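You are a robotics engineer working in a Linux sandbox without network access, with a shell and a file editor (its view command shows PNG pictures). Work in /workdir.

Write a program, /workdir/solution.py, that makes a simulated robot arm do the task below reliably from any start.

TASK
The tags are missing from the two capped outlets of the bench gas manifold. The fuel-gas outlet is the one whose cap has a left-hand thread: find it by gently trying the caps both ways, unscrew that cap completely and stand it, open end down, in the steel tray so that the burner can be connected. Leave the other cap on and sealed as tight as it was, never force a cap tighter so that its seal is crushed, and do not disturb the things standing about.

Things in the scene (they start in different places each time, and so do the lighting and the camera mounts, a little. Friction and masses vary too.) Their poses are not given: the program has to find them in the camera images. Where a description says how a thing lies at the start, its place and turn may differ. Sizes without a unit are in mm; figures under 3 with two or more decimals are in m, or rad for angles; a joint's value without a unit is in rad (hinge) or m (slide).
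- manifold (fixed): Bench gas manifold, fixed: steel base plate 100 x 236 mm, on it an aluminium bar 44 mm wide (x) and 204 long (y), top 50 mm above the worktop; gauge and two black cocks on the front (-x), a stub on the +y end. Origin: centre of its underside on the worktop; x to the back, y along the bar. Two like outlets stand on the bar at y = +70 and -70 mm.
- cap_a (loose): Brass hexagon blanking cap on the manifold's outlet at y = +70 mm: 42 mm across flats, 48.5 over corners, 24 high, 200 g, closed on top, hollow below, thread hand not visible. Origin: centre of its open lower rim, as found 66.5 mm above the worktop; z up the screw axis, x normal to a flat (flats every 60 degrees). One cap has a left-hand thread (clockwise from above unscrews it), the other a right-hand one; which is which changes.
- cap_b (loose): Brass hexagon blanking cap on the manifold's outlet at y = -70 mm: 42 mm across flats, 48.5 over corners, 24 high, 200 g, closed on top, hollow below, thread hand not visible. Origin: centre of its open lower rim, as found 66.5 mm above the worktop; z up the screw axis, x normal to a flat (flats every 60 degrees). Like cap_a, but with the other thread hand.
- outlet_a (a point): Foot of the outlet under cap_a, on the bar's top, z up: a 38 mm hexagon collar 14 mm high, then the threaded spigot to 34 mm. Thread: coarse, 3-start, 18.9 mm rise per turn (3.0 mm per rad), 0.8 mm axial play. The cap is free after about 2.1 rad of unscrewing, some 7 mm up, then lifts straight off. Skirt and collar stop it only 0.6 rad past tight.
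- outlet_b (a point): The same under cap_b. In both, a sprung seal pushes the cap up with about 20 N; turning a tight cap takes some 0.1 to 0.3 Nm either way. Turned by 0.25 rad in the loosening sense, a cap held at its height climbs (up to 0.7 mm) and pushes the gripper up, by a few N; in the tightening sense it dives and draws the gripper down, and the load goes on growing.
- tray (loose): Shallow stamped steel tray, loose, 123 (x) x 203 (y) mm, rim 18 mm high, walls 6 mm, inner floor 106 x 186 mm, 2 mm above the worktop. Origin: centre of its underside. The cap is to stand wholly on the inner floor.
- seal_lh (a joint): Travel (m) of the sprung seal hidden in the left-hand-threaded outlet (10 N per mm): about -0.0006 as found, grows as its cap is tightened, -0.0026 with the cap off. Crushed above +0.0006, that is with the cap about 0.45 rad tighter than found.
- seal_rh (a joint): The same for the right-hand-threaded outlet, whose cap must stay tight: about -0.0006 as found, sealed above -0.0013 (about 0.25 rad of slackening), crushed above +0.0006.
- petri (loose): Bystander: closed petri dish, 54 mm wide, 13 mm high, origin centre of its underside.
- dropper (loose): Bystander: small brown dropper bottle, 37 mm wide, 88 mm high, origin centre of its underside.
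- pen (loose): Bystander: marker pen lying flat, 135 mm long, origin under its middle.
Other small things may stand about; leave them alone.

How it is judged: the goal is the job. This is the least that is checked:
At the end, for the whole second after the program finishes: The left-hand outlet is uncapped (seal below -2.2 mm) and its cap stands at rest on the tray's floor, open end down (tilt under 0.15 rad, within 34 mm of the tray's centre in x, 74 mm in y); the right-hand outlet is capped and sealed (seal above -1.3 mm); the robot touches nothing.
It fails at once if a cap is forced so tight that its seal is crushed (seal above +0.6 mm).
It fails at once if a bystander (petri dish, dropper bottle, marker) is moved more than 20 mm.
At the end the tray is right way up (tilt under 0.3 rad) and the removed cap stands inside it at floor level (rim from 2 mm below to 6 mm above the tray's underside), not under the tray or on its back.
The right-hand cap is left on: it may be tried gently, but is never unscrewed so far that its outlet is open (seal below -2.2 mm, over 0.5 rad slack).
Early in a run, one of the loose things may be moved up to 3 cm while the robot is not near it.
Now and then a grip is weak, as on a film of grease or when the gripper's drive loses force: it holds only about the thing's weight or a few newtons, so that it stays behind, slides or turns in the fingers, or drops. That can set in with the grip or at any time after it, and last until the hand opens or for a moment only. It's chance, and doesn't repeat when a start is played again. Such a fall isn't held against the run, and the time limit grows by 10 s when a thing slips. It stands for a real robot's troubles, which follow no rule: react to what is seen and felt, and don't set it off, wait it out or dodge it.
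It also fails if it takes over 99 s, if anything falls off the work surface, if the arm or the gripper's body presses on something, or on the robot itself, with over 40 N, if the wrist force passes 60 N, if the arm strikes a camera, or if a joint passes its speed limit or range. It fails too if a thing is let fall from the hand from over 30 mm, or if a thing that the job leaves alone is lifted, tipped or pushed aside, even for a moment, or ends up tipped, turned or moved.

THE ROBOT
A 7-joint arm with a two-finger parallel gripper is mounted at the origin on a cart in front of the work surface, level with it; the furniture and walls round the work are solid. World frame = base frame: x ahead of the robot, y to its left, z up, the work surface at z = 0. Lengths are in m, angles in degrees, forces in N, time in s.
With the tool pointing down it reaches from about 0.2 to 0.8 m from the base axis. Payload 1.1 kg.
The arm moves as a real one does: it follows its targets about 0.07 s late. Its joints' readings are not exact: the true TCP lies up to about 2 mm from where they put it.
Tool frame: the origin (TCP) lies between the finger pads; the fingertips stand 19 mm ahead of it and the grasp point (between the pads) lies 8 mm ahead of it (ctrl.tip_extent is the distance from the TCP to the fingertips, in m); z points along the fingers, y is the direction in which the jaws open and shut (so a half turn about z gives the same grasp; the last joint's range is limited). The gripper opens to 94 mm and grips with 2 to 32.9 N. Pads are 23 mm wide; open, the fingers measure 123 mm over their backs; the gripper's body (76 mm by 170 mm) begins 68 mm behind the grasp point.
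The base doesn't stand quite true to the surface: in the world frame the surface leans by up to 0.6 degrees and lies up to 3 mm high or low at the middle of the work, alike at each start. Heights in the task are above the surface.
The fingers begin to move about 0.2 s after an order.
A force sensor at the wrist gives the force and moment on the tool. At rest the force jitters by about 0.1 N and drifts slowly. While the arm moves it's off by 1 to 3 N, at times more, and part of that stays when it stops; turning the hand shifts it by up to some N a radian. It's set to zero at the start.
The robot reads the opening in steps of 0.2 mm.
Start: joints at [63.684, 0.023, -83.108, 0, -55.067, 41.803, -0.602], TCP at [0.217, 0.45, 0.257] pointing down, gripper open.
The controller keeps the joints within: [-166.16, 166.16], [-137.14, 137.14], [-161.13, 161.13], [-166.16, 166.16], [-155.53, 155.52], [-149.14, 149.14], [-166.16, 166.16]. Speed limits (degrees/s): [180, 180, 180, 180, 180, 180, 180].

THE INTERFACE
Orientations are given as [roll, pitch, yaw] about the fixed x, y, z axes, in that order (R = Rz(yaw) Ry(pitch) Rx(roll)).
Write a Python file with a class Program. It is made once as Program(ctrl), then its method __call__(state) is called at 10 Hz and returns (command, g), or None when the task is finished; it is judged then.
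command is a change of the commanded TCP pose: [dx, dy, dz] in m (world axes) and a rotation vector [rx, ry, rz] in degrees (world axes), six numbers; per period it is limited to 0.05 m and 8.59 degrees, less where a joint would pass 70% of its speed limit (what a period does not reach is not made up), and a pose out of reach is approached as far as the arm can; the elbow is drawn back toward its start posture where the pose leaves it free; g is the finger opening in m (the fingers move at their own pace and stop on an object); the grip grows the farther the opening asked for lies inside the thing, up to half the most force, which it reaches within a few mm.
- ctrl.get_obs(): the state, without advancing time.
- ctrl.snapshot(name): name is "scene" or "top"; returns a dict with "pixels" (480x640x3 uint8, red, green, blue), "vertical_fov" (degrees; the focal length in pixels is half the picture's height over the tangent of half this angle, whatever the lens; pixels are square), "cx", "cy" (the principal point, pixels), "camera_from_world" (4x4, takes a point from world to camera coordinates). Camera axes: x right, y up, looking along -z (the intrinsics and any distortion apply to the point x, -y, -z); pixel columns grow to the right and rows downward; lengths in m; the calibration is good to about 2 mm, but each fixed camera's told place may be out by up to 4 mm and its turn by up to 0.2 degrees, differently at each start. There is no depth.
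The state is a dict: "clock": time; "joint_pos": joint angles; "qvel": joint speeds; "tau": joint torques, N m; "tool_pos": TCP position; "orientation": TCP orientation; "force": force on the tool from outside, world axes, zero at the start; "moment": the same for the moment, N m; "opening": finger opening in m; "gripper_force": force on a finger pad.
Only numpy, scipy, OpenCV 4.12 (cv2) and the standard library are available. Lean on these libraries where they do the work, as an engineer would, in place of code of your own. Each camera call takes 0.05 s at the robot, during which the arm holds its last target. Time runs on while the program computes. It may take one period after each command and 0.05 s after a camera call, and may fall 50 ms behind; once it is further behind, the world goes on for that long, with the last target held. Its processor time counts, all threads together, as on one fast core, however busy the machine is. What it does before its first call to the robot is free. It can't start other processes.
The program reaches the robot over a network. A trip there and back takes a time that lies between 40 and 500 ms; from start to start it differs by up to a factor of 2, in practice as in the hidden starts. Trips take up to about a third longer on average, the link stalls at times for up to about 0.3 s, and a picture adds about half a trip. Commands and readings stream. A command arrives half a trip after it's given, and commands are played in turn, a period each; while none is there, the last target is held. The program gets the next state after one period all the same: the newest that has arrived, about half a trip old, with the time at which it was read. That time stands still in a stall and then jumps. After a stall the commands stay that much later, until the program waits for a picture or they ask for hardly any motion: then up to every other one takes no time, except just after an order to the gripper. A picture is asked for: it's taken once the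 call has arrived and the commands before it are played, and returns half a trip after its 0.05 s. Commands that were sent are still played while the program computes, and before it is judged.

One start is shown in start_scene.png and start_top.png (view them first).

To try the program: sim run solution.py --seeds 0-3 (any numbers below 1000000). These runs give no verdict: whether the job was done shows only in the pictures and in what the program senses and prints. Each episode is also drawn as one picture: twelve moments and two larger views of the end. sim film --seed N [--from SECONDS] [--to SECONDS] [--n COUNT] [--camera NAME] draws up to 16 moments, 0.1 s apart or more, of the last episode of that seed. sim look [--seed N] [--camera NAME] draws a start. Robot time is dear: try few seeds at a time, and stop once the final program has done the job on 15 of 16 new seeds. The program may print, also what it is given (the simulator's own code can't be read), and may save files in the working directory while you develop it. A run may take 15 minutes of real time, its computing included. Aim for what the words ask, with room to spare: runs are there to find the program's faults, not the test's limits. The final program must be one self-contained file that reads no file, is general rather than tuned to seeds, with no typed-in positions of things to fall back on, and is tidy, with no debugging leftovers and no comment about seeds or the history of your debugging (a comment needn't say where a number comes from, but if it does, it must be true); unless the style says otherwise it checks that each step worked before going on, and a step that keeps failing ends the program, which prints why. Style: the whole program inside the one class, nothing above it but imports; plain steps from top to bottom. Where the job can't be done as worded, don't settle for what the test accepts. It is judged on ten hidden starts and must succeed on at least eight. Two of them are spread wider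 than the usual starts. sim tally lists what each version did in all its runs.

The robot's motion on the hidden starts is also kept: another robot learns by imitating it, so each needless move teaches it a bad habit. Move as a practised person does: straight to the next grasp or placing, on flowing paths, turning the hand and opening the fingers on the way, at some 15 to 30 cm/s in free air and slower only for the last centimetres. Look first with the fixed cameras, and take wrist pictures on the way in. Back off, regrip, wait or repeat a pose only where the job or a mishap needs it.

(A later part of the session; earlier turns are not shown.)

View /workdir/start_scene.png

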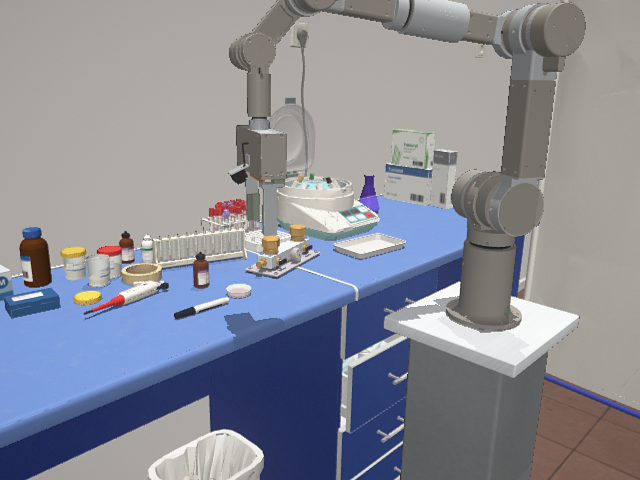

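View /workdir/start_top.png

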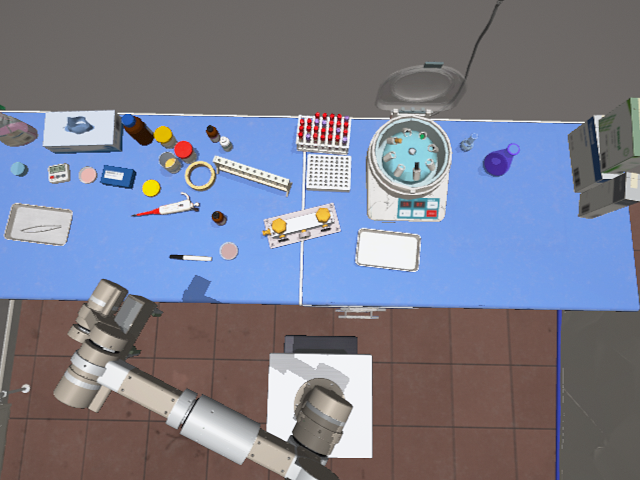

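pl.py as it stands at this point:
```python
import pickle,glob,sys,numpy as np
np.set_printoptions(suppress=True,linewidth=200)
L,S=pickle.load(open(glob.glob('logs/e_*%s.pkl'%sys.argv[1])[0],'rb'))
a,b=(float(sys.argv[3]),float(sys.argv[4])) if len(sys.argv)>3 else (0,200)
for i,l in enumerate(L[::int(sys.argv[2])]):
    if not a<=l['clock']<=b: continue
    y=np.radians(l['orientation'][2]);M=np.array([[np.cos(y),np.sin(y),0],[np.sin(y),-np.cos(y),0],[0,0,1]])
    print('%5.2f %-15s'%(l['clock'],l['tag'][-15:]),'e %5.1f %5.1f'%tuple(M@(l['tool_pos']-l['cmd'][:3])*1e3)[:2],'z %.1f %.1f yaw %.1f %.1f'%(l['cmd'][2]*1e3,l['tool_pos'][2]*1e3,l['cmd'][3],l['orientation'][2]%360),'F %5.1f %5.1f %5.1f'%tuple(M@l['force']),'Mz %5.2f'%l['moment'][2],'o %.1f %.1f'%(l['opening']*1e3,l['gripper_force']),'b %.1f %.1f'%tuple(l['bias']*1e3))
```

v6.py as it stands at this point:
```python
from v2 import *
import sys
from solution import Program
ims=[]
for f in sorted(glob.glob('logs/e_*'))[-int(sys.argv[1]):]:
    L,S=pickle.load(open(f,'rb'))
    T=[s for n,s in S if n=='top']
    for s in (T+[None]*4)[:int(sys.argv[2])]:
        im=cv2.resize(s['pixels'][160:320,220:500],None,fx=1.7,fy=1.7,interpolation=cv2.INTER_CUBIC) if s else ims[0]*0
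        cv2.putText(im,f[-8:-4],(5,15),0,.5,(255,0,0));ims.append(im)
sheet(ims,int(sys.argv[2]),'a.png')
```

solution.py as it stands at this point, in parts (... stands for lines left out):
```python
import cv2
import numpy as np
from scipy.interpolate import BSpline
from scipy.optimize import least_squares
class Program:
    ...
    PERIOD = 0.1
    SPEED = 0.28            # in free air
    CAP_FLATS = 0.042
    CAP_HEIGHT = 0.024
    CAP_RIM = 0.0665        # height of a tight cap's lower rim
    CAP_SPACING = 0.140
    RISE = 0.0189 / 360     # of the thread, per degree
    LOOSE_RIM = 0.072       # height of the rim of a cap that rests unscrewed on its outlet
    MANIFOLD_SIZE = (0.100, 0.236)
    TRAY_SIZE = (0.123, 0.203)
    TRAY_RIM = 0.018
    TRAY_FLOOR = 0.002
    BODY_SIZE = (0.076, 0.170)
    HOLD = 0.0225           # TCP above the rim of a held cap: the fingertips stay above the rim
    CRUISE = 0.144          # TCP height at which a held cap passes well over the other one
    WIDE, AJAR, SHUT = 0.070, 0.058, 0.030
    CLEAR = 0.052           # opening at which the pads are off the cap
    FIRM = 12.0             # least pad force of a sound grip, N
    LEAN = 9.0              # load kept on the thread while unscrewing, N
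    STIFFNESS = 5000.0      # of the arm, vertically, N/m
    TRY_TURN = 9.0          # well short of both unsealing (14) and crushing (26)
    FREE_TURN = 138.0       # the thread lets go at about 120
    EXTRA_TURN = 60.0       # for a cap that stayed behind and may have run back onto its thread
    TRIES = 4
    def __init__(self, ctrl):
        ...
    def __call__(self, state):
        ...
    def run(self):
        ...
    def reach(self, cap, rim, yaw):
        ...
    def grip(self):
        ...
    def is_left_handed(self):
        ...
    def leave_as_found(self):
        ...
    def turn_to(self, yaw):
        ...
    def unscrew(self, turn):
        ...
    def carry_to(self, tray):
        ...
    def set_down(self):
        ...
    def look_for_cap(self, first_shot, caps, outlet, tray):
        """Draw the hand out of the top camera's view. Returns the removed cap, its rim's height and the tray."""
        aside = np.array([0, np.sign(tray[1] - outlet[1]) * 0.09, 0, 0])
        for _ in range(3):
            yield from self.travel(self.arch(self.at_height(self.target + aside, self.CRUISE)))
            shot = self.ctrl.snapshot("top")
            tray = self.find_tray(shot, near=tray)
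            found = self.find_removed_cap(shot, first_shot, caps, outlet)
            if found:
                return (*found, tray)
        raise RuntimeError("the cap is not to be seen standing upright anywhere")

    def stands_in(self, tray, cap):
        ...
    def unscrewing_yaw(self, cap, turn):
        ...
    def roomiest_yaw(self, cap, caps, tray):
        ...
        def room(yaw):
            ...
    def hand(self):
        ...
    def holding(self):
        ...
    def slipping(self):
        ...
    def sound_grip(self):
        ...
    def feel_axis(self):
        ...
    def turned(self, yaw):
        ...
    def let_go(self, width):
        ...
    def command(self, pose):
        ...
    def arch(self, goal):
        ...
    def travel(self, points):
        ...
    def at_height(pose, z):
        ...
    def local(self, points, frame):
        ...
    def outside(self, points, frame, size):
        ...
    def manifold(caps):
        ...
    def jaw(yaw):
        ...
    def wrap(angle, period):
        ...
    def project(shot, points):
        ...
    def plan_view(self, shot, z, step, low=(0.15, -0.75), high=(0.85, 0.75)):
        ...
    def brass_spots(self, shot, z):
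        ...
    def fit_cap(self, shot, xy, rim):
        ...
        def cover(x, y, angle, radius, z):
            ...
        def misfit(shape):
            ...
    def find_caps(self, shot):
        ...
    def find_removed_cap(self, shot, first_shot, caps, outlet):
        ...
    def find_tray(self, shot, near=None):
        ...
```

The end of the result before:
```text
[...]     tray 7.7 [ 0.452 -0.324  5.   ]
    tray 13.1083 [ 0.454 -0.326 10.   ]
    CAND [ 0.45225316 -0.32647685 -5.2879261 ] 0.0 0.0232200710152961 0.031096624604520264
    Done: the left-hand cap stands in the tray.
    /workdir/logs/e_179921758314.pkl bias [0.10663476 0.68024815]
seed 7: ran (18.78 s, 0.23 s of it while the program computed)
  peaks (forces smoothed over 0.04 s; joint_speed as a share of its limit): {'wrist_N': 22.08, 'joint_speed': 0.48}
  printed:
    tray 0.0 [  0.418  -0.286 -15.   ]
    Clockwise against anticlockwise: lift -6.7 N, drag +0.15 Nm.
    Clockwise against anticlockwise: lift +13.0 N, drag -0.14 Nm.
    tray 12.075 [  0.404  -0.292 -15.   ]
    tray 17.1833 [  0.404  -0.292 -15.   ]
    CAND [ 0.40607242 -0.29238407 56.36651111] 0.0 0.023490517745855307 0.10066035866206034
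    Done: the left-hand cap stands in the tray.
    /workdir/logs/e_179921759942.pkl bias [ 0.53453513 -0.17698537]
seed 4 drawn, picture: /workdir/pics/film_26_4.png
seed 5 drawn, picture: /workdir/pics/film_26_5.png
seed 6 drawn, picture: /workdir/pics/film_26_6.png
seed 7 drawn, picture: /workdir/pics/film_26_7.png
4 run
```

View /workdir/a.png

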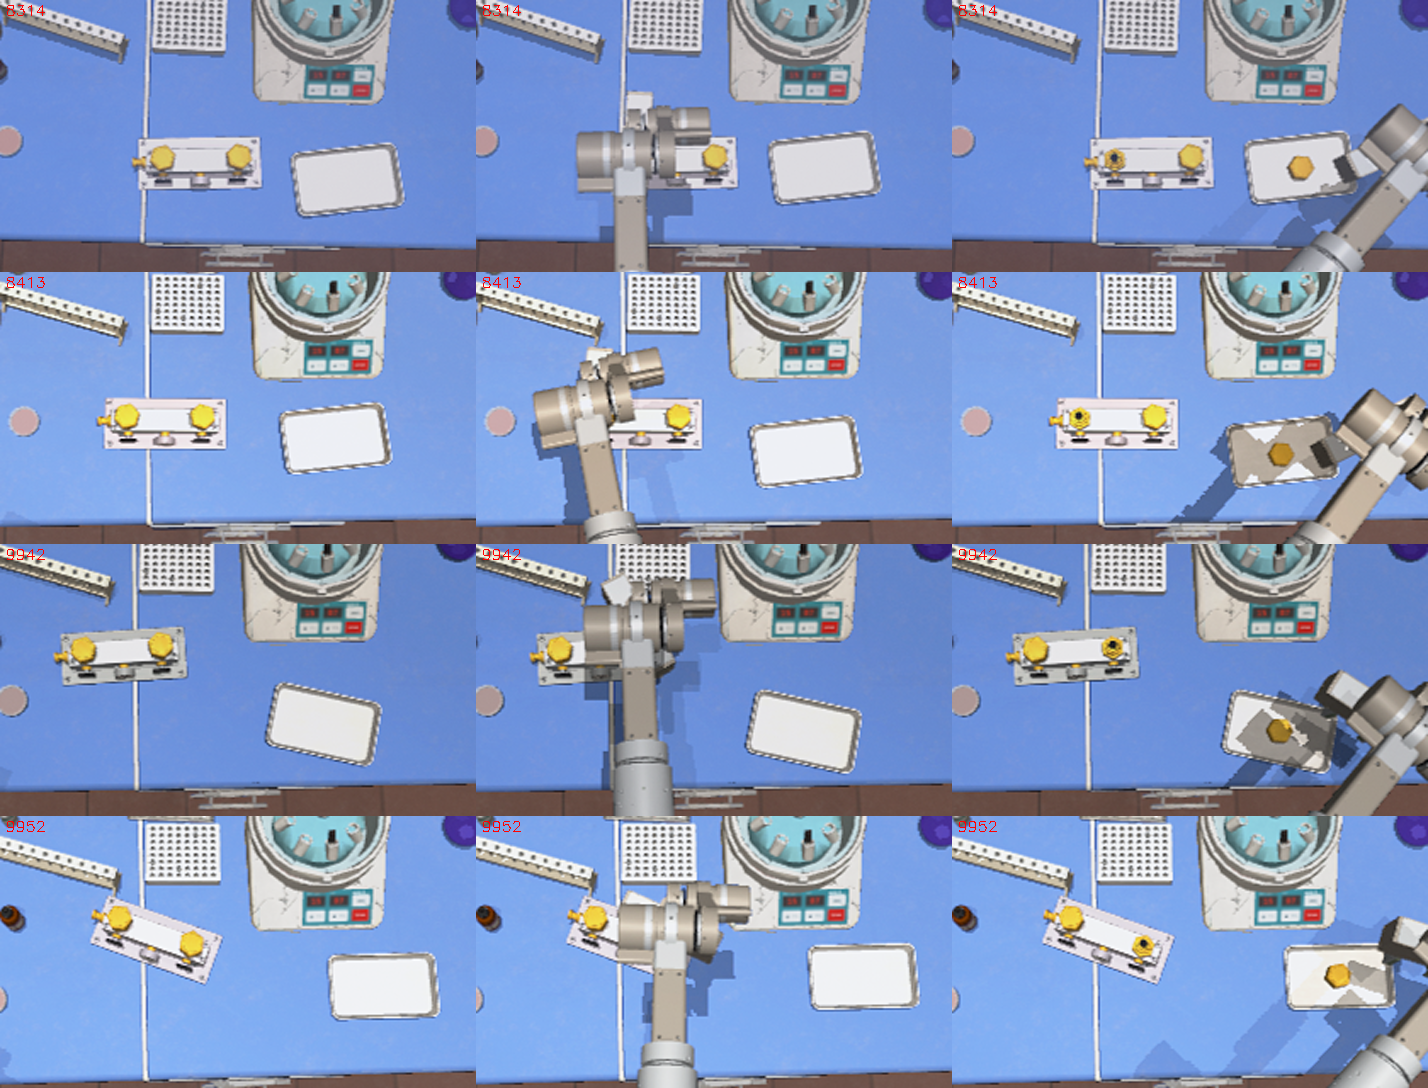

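```bash
cd /workdir; cat > chk.py <<'E'
import pickle,glob,sys,numpy as np
from solution import Program
P=Program(None);P.target=np.array([.2,.45,.25,244])
for f in sorted(glob.glob('logs/e_*'))[-int(sys.argv[1]):]:
    L,S=pickle.load(open(f,'rb'));T=[s for n,s in S if n=='top']
    caps=P.find_caps(T[0]);o=[]
    for c in caps:
        k,r,m=P.fit_cap(T[-1],c[:2],.0665);o.append('dang %5.1f r %.1f mis %.2f'%(P.wrap(k[2]-c[2],60),r*1e3,m))
    u=[l['force'][2] for l in L if l['tag']=='unscrew'];sd=[l['force'][2] for l in L if l['tag'].startswith('set')]
    print(f[-8:-4],o,'unscrew Fz max %.0f last8max %.1f'%(max(u),max(u[-8:])),'set Fz %.0f'%max(sd or [0]),'j7 %.0f %.0f'%(min(l['joint_pos'][6] for l in L),max(l['joint_pos'][6] for l in L)))
E
python3 chk.py 4; python3 pl.py 8413 1 4.9 12; sed -i 's/ \* 0.09, 0, 0/ * 0.07, 0, 0/' solution.py; rm -f ticket/*; (cat solution.py wrap.txt; echo "WHEN=[1,5,8,11]"; cat inj.txt) > devi.py; sim run devi.py --seeds 5-8; python3 v6.py 4 4
```

View /workdir/a.png

```text
8314 ['dang  17.0 r 21.5 mis 0.25', 'dang  -0.0 r 23.3 mis 0.07'] unscrew Fz max 22 last8max 17.0 set Fz 22 j7 -50 119
8413 ['dang  17.0 r 21.6 mis 0.23', 'dang  -0.0 r 24.2 mis 0.11'] unscrew Fz max 18 last8max 15.0 set Fz 15 j7 -40 121
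9942 ['dang   0.4 r 23.8 mis 0.10', 'dang -10.7 r 19.9 mis 0.21'] unscrew Fz max 21 last8max 21.1 set Fz 14 j7 -83 64
9952 ['dang  -0.5 r 23.6 mis 0.14', 'dang -11.9 r 19.8 mis 0.20'] unscrew Fz max 21 last8max 20.8 set Fz 11 j7 -122 25
 4.97 is_left/turn_to e   0.0  -0.1 z 89.0 89.7 yaw 212.8 214.5 F   0.3   5.1  15.5 Mz  0.09 o 42.0 16.5 b 1.7 0.6
 5.08 unscrew         e   0.0  -0.1 z 89.3 89.7 yaw 210.8 213.2 F  -0.4   5.1  16.8 Mz  0.09 o 42.0 16.5 b 1.6 0.5
 5.17 unscrew         e   0.0  -0.2 z 89.7 89.7 yaw 206.8 213.0 F  -0.2   4.6  17.1 Mz  0.11 o 42.0 16.5 b 1.6 0.5
 5.27 unscrew         e   0.0  -0.3 z 90.2 89.7 yaw 200.8 212.9 F  -0.1   4.6  17.2 Mz  0.09 o 42.0 16.5 b 1.5 0.5
 5.37 unscrew         e   0.0  -0.4 z 90.8 89.7 yaw 193.8 211.2 F  -0.3   4.5  17.8 Mz  0.09 o 42.0 16.5 b 1.5 0.4
 5.45 unscrew         e   0.1  -0.4 z 91.4 89.8 yaw 186.8 208.4 F  -0.4   4.5  17.0 Mz  0.10 o 42.0 16.5 b 1.5 0.4
 5.58 unscrew         e   0.1  -0.5 z 91.9 90.0 yaw 179.8 201.6 F  -0.7   3.3  15.5 Mz  0.08 o 42.0 16.5 b 1.4 0.3
 5.67 unscrew         e   0.0  -0.4 z 92.4 90.1 yaw 172.8 195.4 F   1.0   2.7  14.7 Mz  0.07 o 42.0 16.5 b 1.2 0.1
 5.78 unscrew         e   0.0  -0.3 z 93.0 90.3 yaw 165.8 187.8 F   1.2   4.3  16.2 Mz  0.09 o 42.0 16.5 b 1.1 0.1
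 5.88 unscrew         e   0.0  -0.2 z 93.5 90.5 yaw 158.8 180.8 F   2.9   3.5  16.3 Mz  0.13 o 42.0 16.5 b 1.1 0.1
 5.97 unscrew         e   0.1  -0.1 z 94.1 90.8 yaw 151.8 174.4 F   4.2   3.8  16.3 Mz  0.15 o 42.0 16.5 b 1.2 0.1
 6.08 unscrew         e   0.1  -0.1 z 94.6 91.1 yaw 144.8 166.8 F   4.0   3.9  16.7 Mz  0.17 o 42.0 16.5 b 1.3 0.2
 6.17 unscrew         e   0.1  -0.1 z 95.2 91.3 yaw 137.8 160.4 F   5.4   4.9  16.7 Mz  0.18 o 42.0 16.5 b 1.4 0.2
 6.27 unscrew         e   0.1  -0.1 z 95.7 91.7 yaw 130.8 153.4 F   7.5   5.3  15.4 Mz  0.23 o 42.0 16.5 b 1.4 0.3
 6.37 unscrew         e   0.1  -0.0 z 96.2 91.9 yaw 123.8 146.4 F   5.3   4.1  15.0 Mz  0.23 o 42.0 16.5 b 1.5 0.4
 6.47 unscrew         e   0.1  -0.1 z 96.7 92.4 yaw 116.8 138.8 F   4.7   1.9  14.6 Mz  0.24 o 42.0 16.5 b 1.7 0.5
 6.55 unscrew         e   0.1  -0.1 z 97.2 92.5 yaw 109.8 133.6 F   2.2   1.4  13.0 Mz  0.21 o 42.0 16.5 b 1.8 0.5
 6.67 unscrew         e   0.1  -0.0 z 97.7 93.1 yaw 102.8 124.8 F   3.7   2.3  13.5 Mz  0.22 o 42.0 16.5 b 1.9 0.6
 6.78 unscrew         e   0.1  -0.1 z 98.1 93.4 yaw 95.8 117.8 F   2.9   0.5  10.0 Mz  0.21 o 42.0 16.4 b 1.9 0.6
 6.88 unscrew         e   0.2  -0.2 z 98.4 94.0 yaw 88.8 110.8 F   5.8   2.0   8.7 Mz  0.17 o 42.0 16.5 b 2.0 0.7
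 6.97 unscrew         e   0.1  -0.1 z 98.6 94.4 yaw 85.3 103.7 F   4.6   1.1   8.2 Mz  0.15 o 42.0 16.5 b 2.1 0.7
 7.05 unscrew         e   0.1   0.1 z 98.6 94.7 yaw 83.8 98.5 F   2.6   2.1   6.2 Mz  0.11 o 42.0 16.5 b 2.1 0.7
 7.17 carry_t         e   0.1   0.1 z 103.6 95.1 yaw 83.8 90.5 F  -0.6  -0.2   5.6 Mz  0.08 o 42.0 16.4 b 2.1 0.7
 7.53 carry_t         e   0.3  -0.1 z 113.6 95.9 yaw 83.8 83.7 F   0.7   2.3  -0.7 Mz  0.05 o 42.0 16.4 b 2.1 0.7
 7.62 carry_t         e   0.6  -0.6 z 128.6 96.7 yaw 83.8 83.7 F   1.2   3.8  -3.6 Mz  0.05 o 42.0 16.4 b 2.1 0.7
 7.71 carry_t         e  17.8   0.3 z 136.5 100.3 yaw 81.2 83.8 F   0.5   4.7  -3.9 Mz  0.06 o 42.0 16.4 b 2.1 0.7
 7.83 carry_t         e  40.9  -0.8 z 139.6 113.3 yaw 77.4 83.8 F  -1.6   0.4  -3.5 Mz  0.06 o 42.0 16.4 b 2.1 0.7
 7.92 carry_t         e  68.9   2.4 z 141.6 128.2 yaw 73.2 83.5 F   1.4   2.5  -1.4 Mz  0.06 o 42.0 16.4 b 2.1 0.7
 8.02 carry_t         e  83.8   2.0 z 142.7 140.4 yaw 69.0 81.3 F   2.1   1.9  -1.6 Mz  0.05 o 42.0 16.4 b 2.1 0.7
 8.10 carry_t         e  92.3  -0.9 z 143.4 146.1 yaw 64.8 78.3 F  -0.4   1.0  -1.5 Mz  0.04 o 42.0 16.4 b 2.1 0.7
 8.10 carry_t         e 120.2  -1.9 z 143.8 146.1 yaw 60.6 78.3 F  -0.4   1.0  -1.5 Mz  0.04 o 42.0 16.4 b 2.1 0.7
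 8.32 carry_t         e  89.2 -14.6 z 144.0 149.1 yaw 56.4 69.9 F  -3.2   1.5  -1.4 Mz  0.05 o 42.0 16.4 b 2.1 0.7
 8.43 carry_t         e  95.4 -20.7 z 143.9 148.8 yaw 52.2 66.7 F   0.1   1.7  -3.9 Mz  0.04 o 42.0 16.4 b 2.1 0.7
 8.53 carry_t         e  93.6 -27.8 z 143.3 149.0 yaw 48.0 62.5 F  -0.7   0.0  -3.3 Mz  0.05 o 42.0 16.4 b 2.1 0.7
 8.62 carry_t         e  91.0 -34.2 z 141.9 149.4 yaw 43.8 58.3 F   0.7   0.6  -1.6 Mz  0.04 o 42.0 16.4 b 2.1 0.7
 8.70 carry_t         e  95.1 -41.9 z 139.6 149.5 yaw 39.6 55.1 F  -0.3   4.4  -2.6 Mz  0.05 o 42.0 16.4 b 2.1 0.7
 8.82 carry_t         e  83.8 -48.0 z 135.7 149.5 yaw 35.4 49.8 F   1.0   0.9  -1.0 Mz  0.03 o 42.0 16.4 b 2.1 0.7
 8.93 carry_t         e  78.2 -56.2 z 129.4 147.4 yaw 31.3 45.6 F   0.6   0.7  -0.5 Mz  0.03 o 42.0 16.4 b 2.1 0.7
 9.03 carry_t         e  72.3 -60.2 z 118.3 145.1 yaw 27.4 41.4 F  -1.0  -0.2  -1.2 Mz  0.04 o 42.0 16.4 b 2.1 0.7
 9.12 carry_t         e  61.6 -58.1 z 96.5 142.2 yaw 25.0 37.6 F  -0.6  -0.8   0.0 Mz  0.01 o 42.0 16.4 b 2.1 0.7
 9.22 carry_t         e  37.1 -40.9 z 73.3 136.6 yaw 25.0 33.1 F  -0.3   0.9  -2.9 Mz  0.03 o 42.0 16.4 b 2.1 0.7
 9.28 carry_t         e  25.3 -30.8 z 57.0 131.9 yaw 25.0 30.8 F  -1.6   0.8  -1.2 Mz  0.04 o 42.0 16.4 b 2.1 0.7
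 9.42 carry_t         e   6.6  -7.6 z 45.7 112.6 yaw 25.0 26.5 F  -1.0  -0.5  -2.2 Mz  0.03 o 42.0 16.4 b 2.1 0.7
 9.53 carry_t         e   3.9   2.0 z 37.7 90.3 yaw 25.0 25.3 F  -0.4   2.6  -2.5 Mz  0.04 o 42.0 16.4 b 2.1 0.7
 9.62 carry_t         e   2.3  -0.1 z 32.2 67.8 yaw 25.0 25.3 F   0.2   1.0  -2.1 Mz  0.02 o 42.0 16.4 b 2.1 0.7
 9.71 carry_t         e   1.4  -1.0 z 28.3 54.2 yaw 25.0 25.3 F   0.8   1.2  -1.7 Mz  0.03 o 42.0 16.4 b 2.1 0.7
 9.82 carry_t         e   0.8  -0.4 z 27.5 42.1 yaw 25.0 25.2 F  -0.8   1.0  -2.0 Mz  0.03 o 42.0 16.4 b 2.1 0.7
 9.93 set_dow         e   0.4  -0.0 z 26.5 35.5 yaw 25.0 25.1 F   0.1   0.7  -1.8 Mz  0.03 o 42.0 16.4 b 2.1 0.7
10.00 set_dow         e   0.2   0.1 z 25.5 31.9 yaw 25.0 25.1 F  -0.5   1.0  -1.7 Mz  0.03 o 42.0 16.4 b 2.1 0.7
10.12 set_dow         e  -0.2   0.0 z 24.5 28.7 yaw 25.0 25.1 F  -0.0   1.0  -2.1 Mz  0.03 o 42.0 16.4 b 2.1 0.7
10.22 set_dow         e  -0.1   0.4 z 23.5 28.1 yaw 25.0 25.0 F   0.0   1.3  -2.2 Mz  0.02 o 42.0 16.4 b 2.1 0.7
10.32 set_dow         e   0.2   0.2 z 22.5 27.1 yaw 25.0 25.0 F   0.1   1.1  -1.7 Mz  0.03 o 42.0 16.4 b 2.1 0.7
10.41 set_dow         e   0.3   0.0 z 21.5 26.1 yaw 25.0 25.0 F  -0.1   1.0  -1.8 Mz  0.04 o 42.0 16.4 b 2.1 0.7
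10.51 set_dow         e   0.3  -0.1 z 20.5 24.9 yaw 25.0 25.0 F  -0.2   0.7  -2.0 Mz  0.01 o 42.0 16.4 b 2.1 0.7
10.62 set_dow         e   0.3  -0.1 z 24.0 24.0 yaw 25.0 25.0 F  -0.4   0.1   5.8 Mz  0.02 o 42.0 16.4 b 2.1 0.7
10.72 set_dow/let_go  e   0.3  -0.1 z 24.0 24.0 yaw 25.0 25.0 F  -1.0  -0.9  10.2 Mz  0.03 o 42.0 16.4 b 2.1 0.7
10.82 set_dow/let_go  e   0.4  -0.1 z 24.0 23.9 yaw 25.0 25.0 F  -1.6  -1.9  15.3 Mz  0.02 o 42.0 16.4 b 2.1 0.7
10.93 set_dow/let_go  e   0.3  -0.1 z 24.0 23.9 yaw 25.0 25.0 F  -1.8  -2.0  15.3 Mz  0.03 o 42.0 16.4 b 2.1 0.7
11.03 set_dow/let_go  e   0.2  -0.3 z 24.0 23.5 yaw 25.0 25.0 F  -1.2  -0.2  -0.8 Mz  0.03 o 44.2 0.0 b 2.1 0.7
11.12 look_fo/travel  e   0.4   0.0 z 29.0 23.7 yaw 25.0 25.0 F   0.4   1.9   0.2 Mz  0.04 o 55.6 0.0 b 2.1 0.7
11.22 look_fo/travel  e   0.3  -0.1 z 39.0 23.6 yaw 25.0 25.0 F  -0.1   1.4  -0.4 Mz  0.04 o 57.8 0.0 b 2.1 0.7
11.32 look_fo/travel  e   0.4  -0.1 z 54.0 23.6 yaw 25.0 25.0 F  -0.0   1.2  -0.0 Mz  0.03 o 58.0 0.0 b 2.1 0.7
11.43 look_fo/travel  e  -0.2  -1.0 z 74.0 24.1 yaw 25.0 25.0 F  -0.3   1.2   0.1 Mz  0.02 o 58.0 0.0 b 2.1 0.7
11.53 look_fo/travel  e  -2.0  -4.7 z 99.0 30.1 yaw 25.0 25.0 F  -0.9   0.3  -1.3 Mz  0.03 o 58.0 0.0 b 2.1 0.7
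11.62 look_fo/travel  e   3.9 -14.6 z 123.6 45.6 yaw 25.0 25.0 F   0.7   1.2   1.0 Mz  0.04 o 58.0 0.0 b 2.1 0.7
11.72 look_fo/travel  e  14.7 -34.0 z 136.9 66.8 yaw 25.0 25.0 F  -0.9   1.0  -0.6 Mz  0.04 o 58.0 0.0 b 2.1 0.7
11.82 look_fo/travel  e  23.0 -49.7 z 141.4 91.8 yaw 25.0 25.0 F  -1.3   1.0   0.9 Mz  0.04 o 58.0 0.0 b 2.1 0.7
11.92 look_fo/travel  e  26.6 -55.2 z 143.1 115.9 yaw 25.0 25.0 F   0.1   1.6   1.3 Mz  0.03 o 58.0 0.0 b 2.1 0.7
seed 5: stopped at 11.00 s: the force at the wrist passed 60 N (11.0 s, 0.18 s of it while the program computed)
  peaks (forces smoothed over 0.04 s; joint_speed as a share of its limit): {'wrist_N': 71.47, 'joint_speed': 0.41}
  printed:
    tray 0.0 [ 0.454 -0.294  5.   ]
    Clockwise against anticlockwise: lift +15.4 N, drag -0.16 Nm.
    tray 7.1333 [ 0.428 -0.28   5.   ]
    inject at 5
    The cap has slipped out of the jaws.
    tray 9.2583 [ 0.428 -0.28   5.   ]
    CAND [4.70692836e-01 1.90759565e-02 6.02915978e+01] 0.0 0.024832696592555627 0.06491729400436945
    The cap is not in the tray, fetching it.
seed 6: stopped at 12.22 s: the force at the wrist passed 60 N (12.22 s, 0.15 s of it while the program computed)
  peaks (forces smoothed over 0.04 s; joint_speed as a share of its limit): {'wrist_N': 61.21, 'joint_speed': 0.42}
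  printed:
    tray 0.0 [ 0.43  -0.322  5.   ]
    Clockwise against anticlockwise: lift +15.7 N, drag -0.10 Nm.
    tray 7.6583 [ 0.452 -0.324  5.   ]
    inject at 1
    The cap has slipped out of the jaws.
    tray 9.65 [ 0.452 -0.324  5.   ]
    CAND [ 0.45290554  0.03027925 13.07548873] 0.072 0.02335191888289342 0.0866162623554375
    The cap is not in the tray, fetching it.
seed 7: ran (17.25 s, 0.32 s of it while the program computed)
  peaks (forces smoothed over 0.04 s; joint_speed as a share of its limit): {'wrist_N': 21.49, 'joint_speed': 0.48}
  printed:
    tray 0.0 [  0.418  -0.286 -15.   ]
    Clockwise against anticlockwise: lift -6.3 N, drag +0.15 Nm.
    Clockwise against anticlockwise: lift +13.1 N, drag -0.14 Nm.
    tray 12.4083 [  0.404  -0.292 -15.   ]
    inject at 11
    The cap has slipped out of the jaws.
    tray 15.5833 [  0.404  -0.292 -15.   ]
    CAND [ 0.41202169 -0.30711619 61.96411305] 0.0 0.024172200361742276 0.12107854966061828
    Done: the left-hand cap stands in the tray.
    /workdir/logs/e_179921772481.pkl bias [ 0.4353428  -0.29856592]
seed 8: ran (13.43 s, 0.29 s of it while the program computed)
  peaks (forces smoothed over 0.04 s; joint_speed as a share of its limit): {'wrist_N': 17.73, 'joint_speed': 0.4}
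  printed:
    tray 0.0 [  0.434  -0.374 -15.   ]
    Clockwise against anticlockwise: lift +15.7 N, drag -0.13 Nm.
    tray 7.2583 [  0.452  -0.372 -15.   ]
    inject at 8
    The cap has slipped out of the jaws.
    tray 9.6917 [  0.45   -0.374 -15.   ]
    CAND [ 0.50437675  0.22196595 43.40645865] 0.072 0.01964535617897549 0.21650002911978697
    tray 10.7 [  0.45   -0.374 -15.   ]
    CAND [  0.50433588   0.22194712 -16.59392353] 0.072 0.0196270943556273 0.21659775913161083
    tray 11.7167 [  0.45   -0.374 -15.   ]
    CAND [  0.50435776   0.22197992 -16.71655528] 0.072 0.019648431062708915 0.21725791398336652
    Stopped: the cap is not to be seen standing upright anywhere
    /workdir/logs/e_179921774221.pkl bias [2.28654506 2.50126761]
seed 5 drawn, picture: /workdir/pics/film_30_5.png
seed 6 drawn, picture: /workdir/pics/film_30_6.png
seed 7 drawn, picture: /workdir/pics/film_30_7.png
seed 8 drawn, picture: /workdir/pics/film_30_8.png
4 run
```

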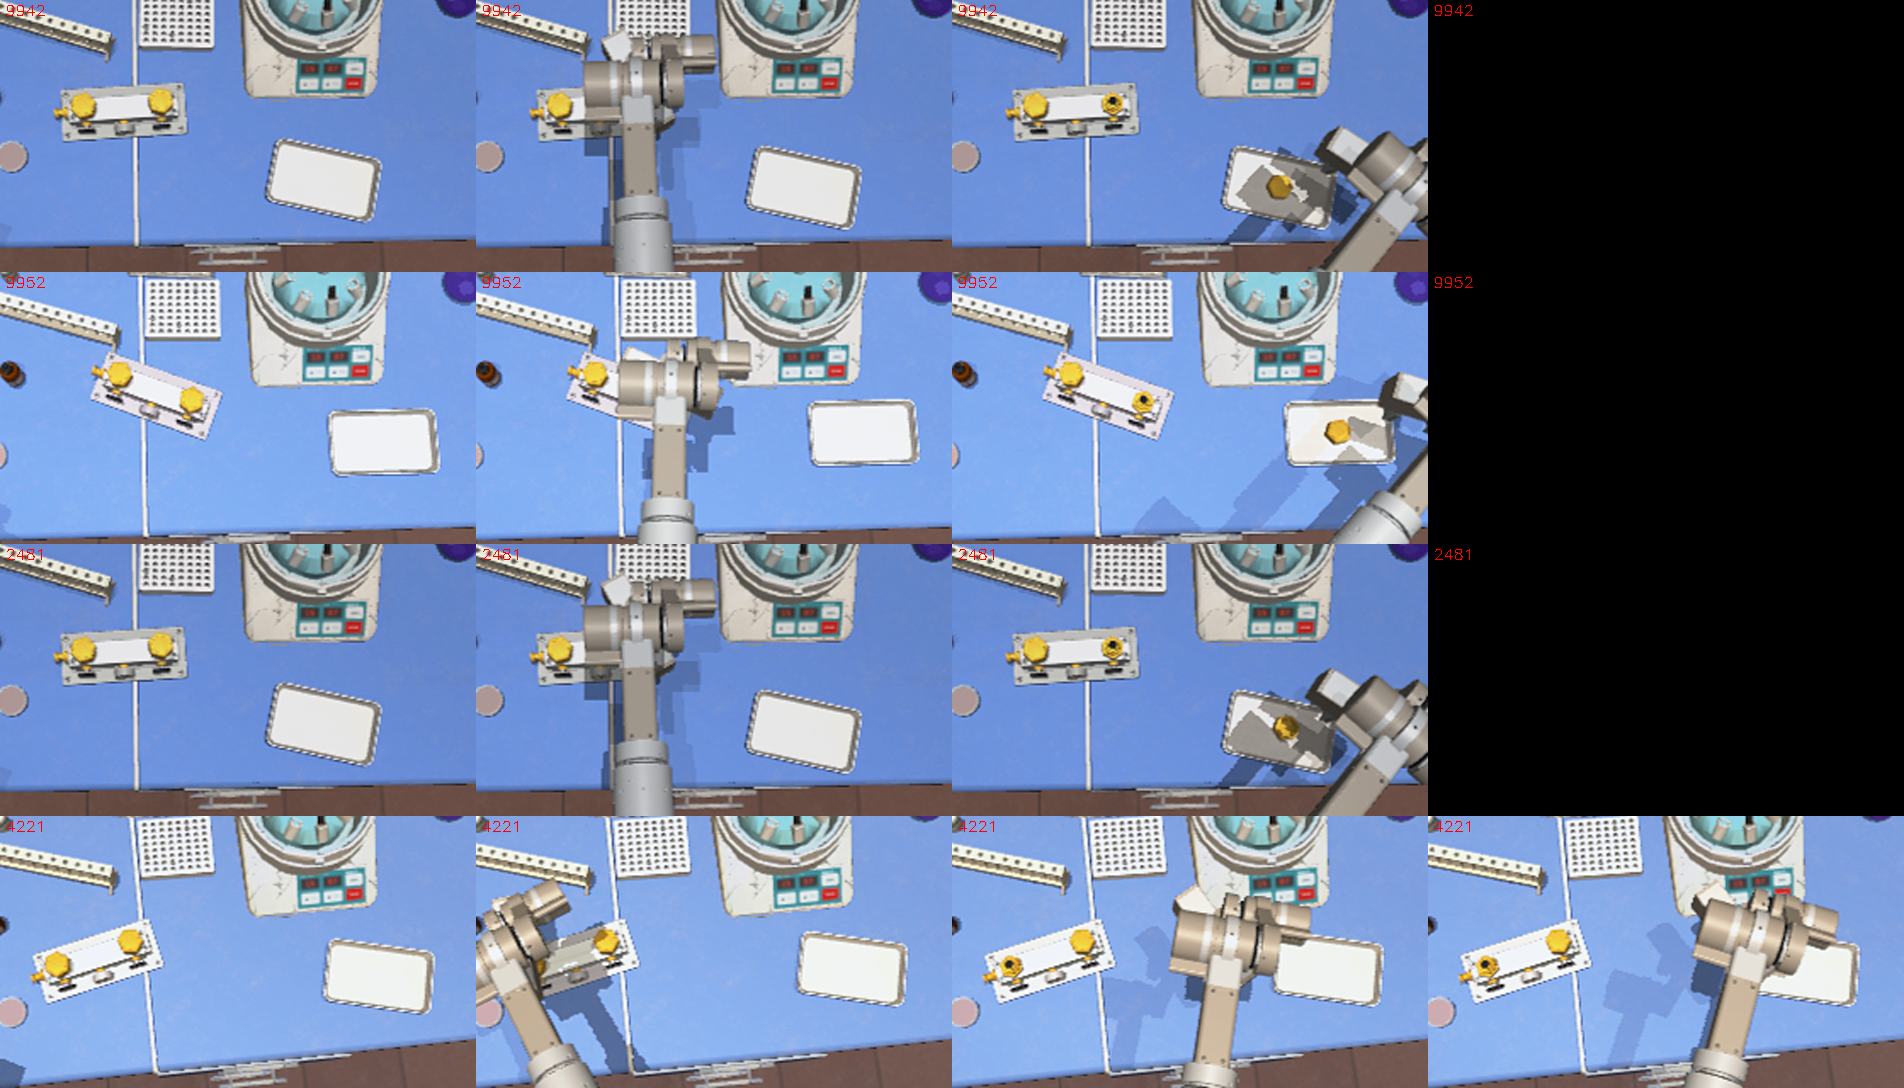

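```bash
cd /workdir; sim film --seed 6 --from 8 --to 12.2 --n 12; sim film --seed 8 --from 7.8 --to 10 --n 12; python3 - <<'E'
import cv2,numpy as np
ims=[]
for s in (5,6,7,8):
    im=cv2.imread('pics/film_30_%d.png'%s)[675:]
    ims.append(np.hstack([cv2.resize(im[170:320,200:470],None,fx=3,fy=3,interpolation=cv2.INTER_CUBIC),cv2.resize(im[140:290,790:1060],None,fx=3,fy=3,interpolation=cv2.INTER_CUBIC)]))
cv2.imwrite('a.png',np.vstack(ims))
E
```

View /workdir/a.png

```text
picture: /workdir/pics/part_0_6.png
picture: /workdir/pics/part_1_8.png
```

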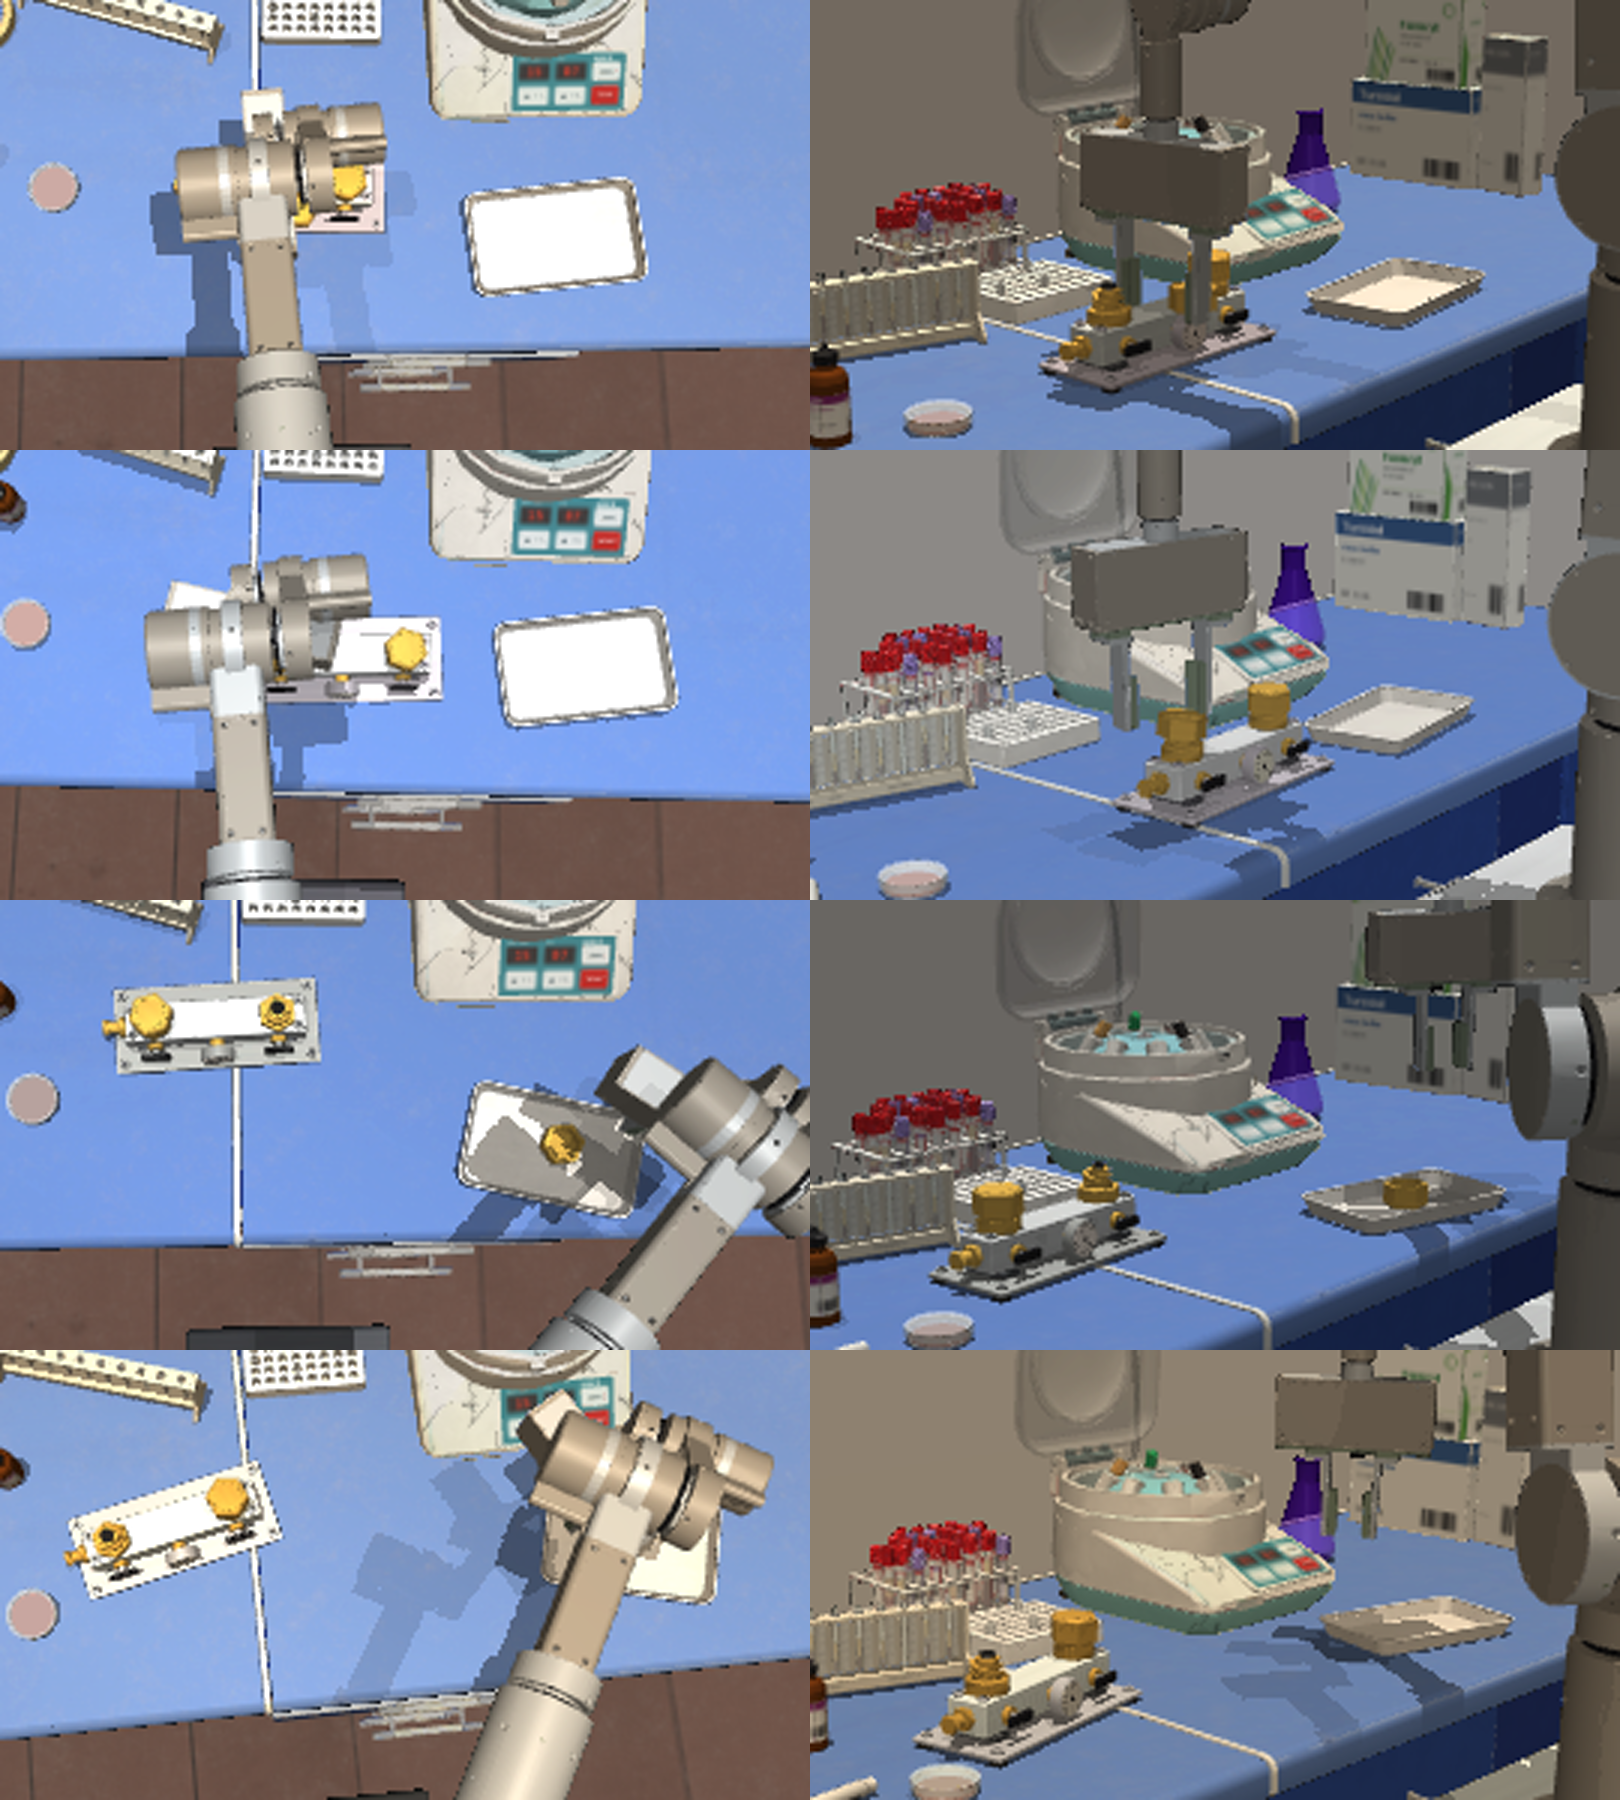

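View /workdir/pics/part_0_6.png

View /workdir/pics/part_1_8.png

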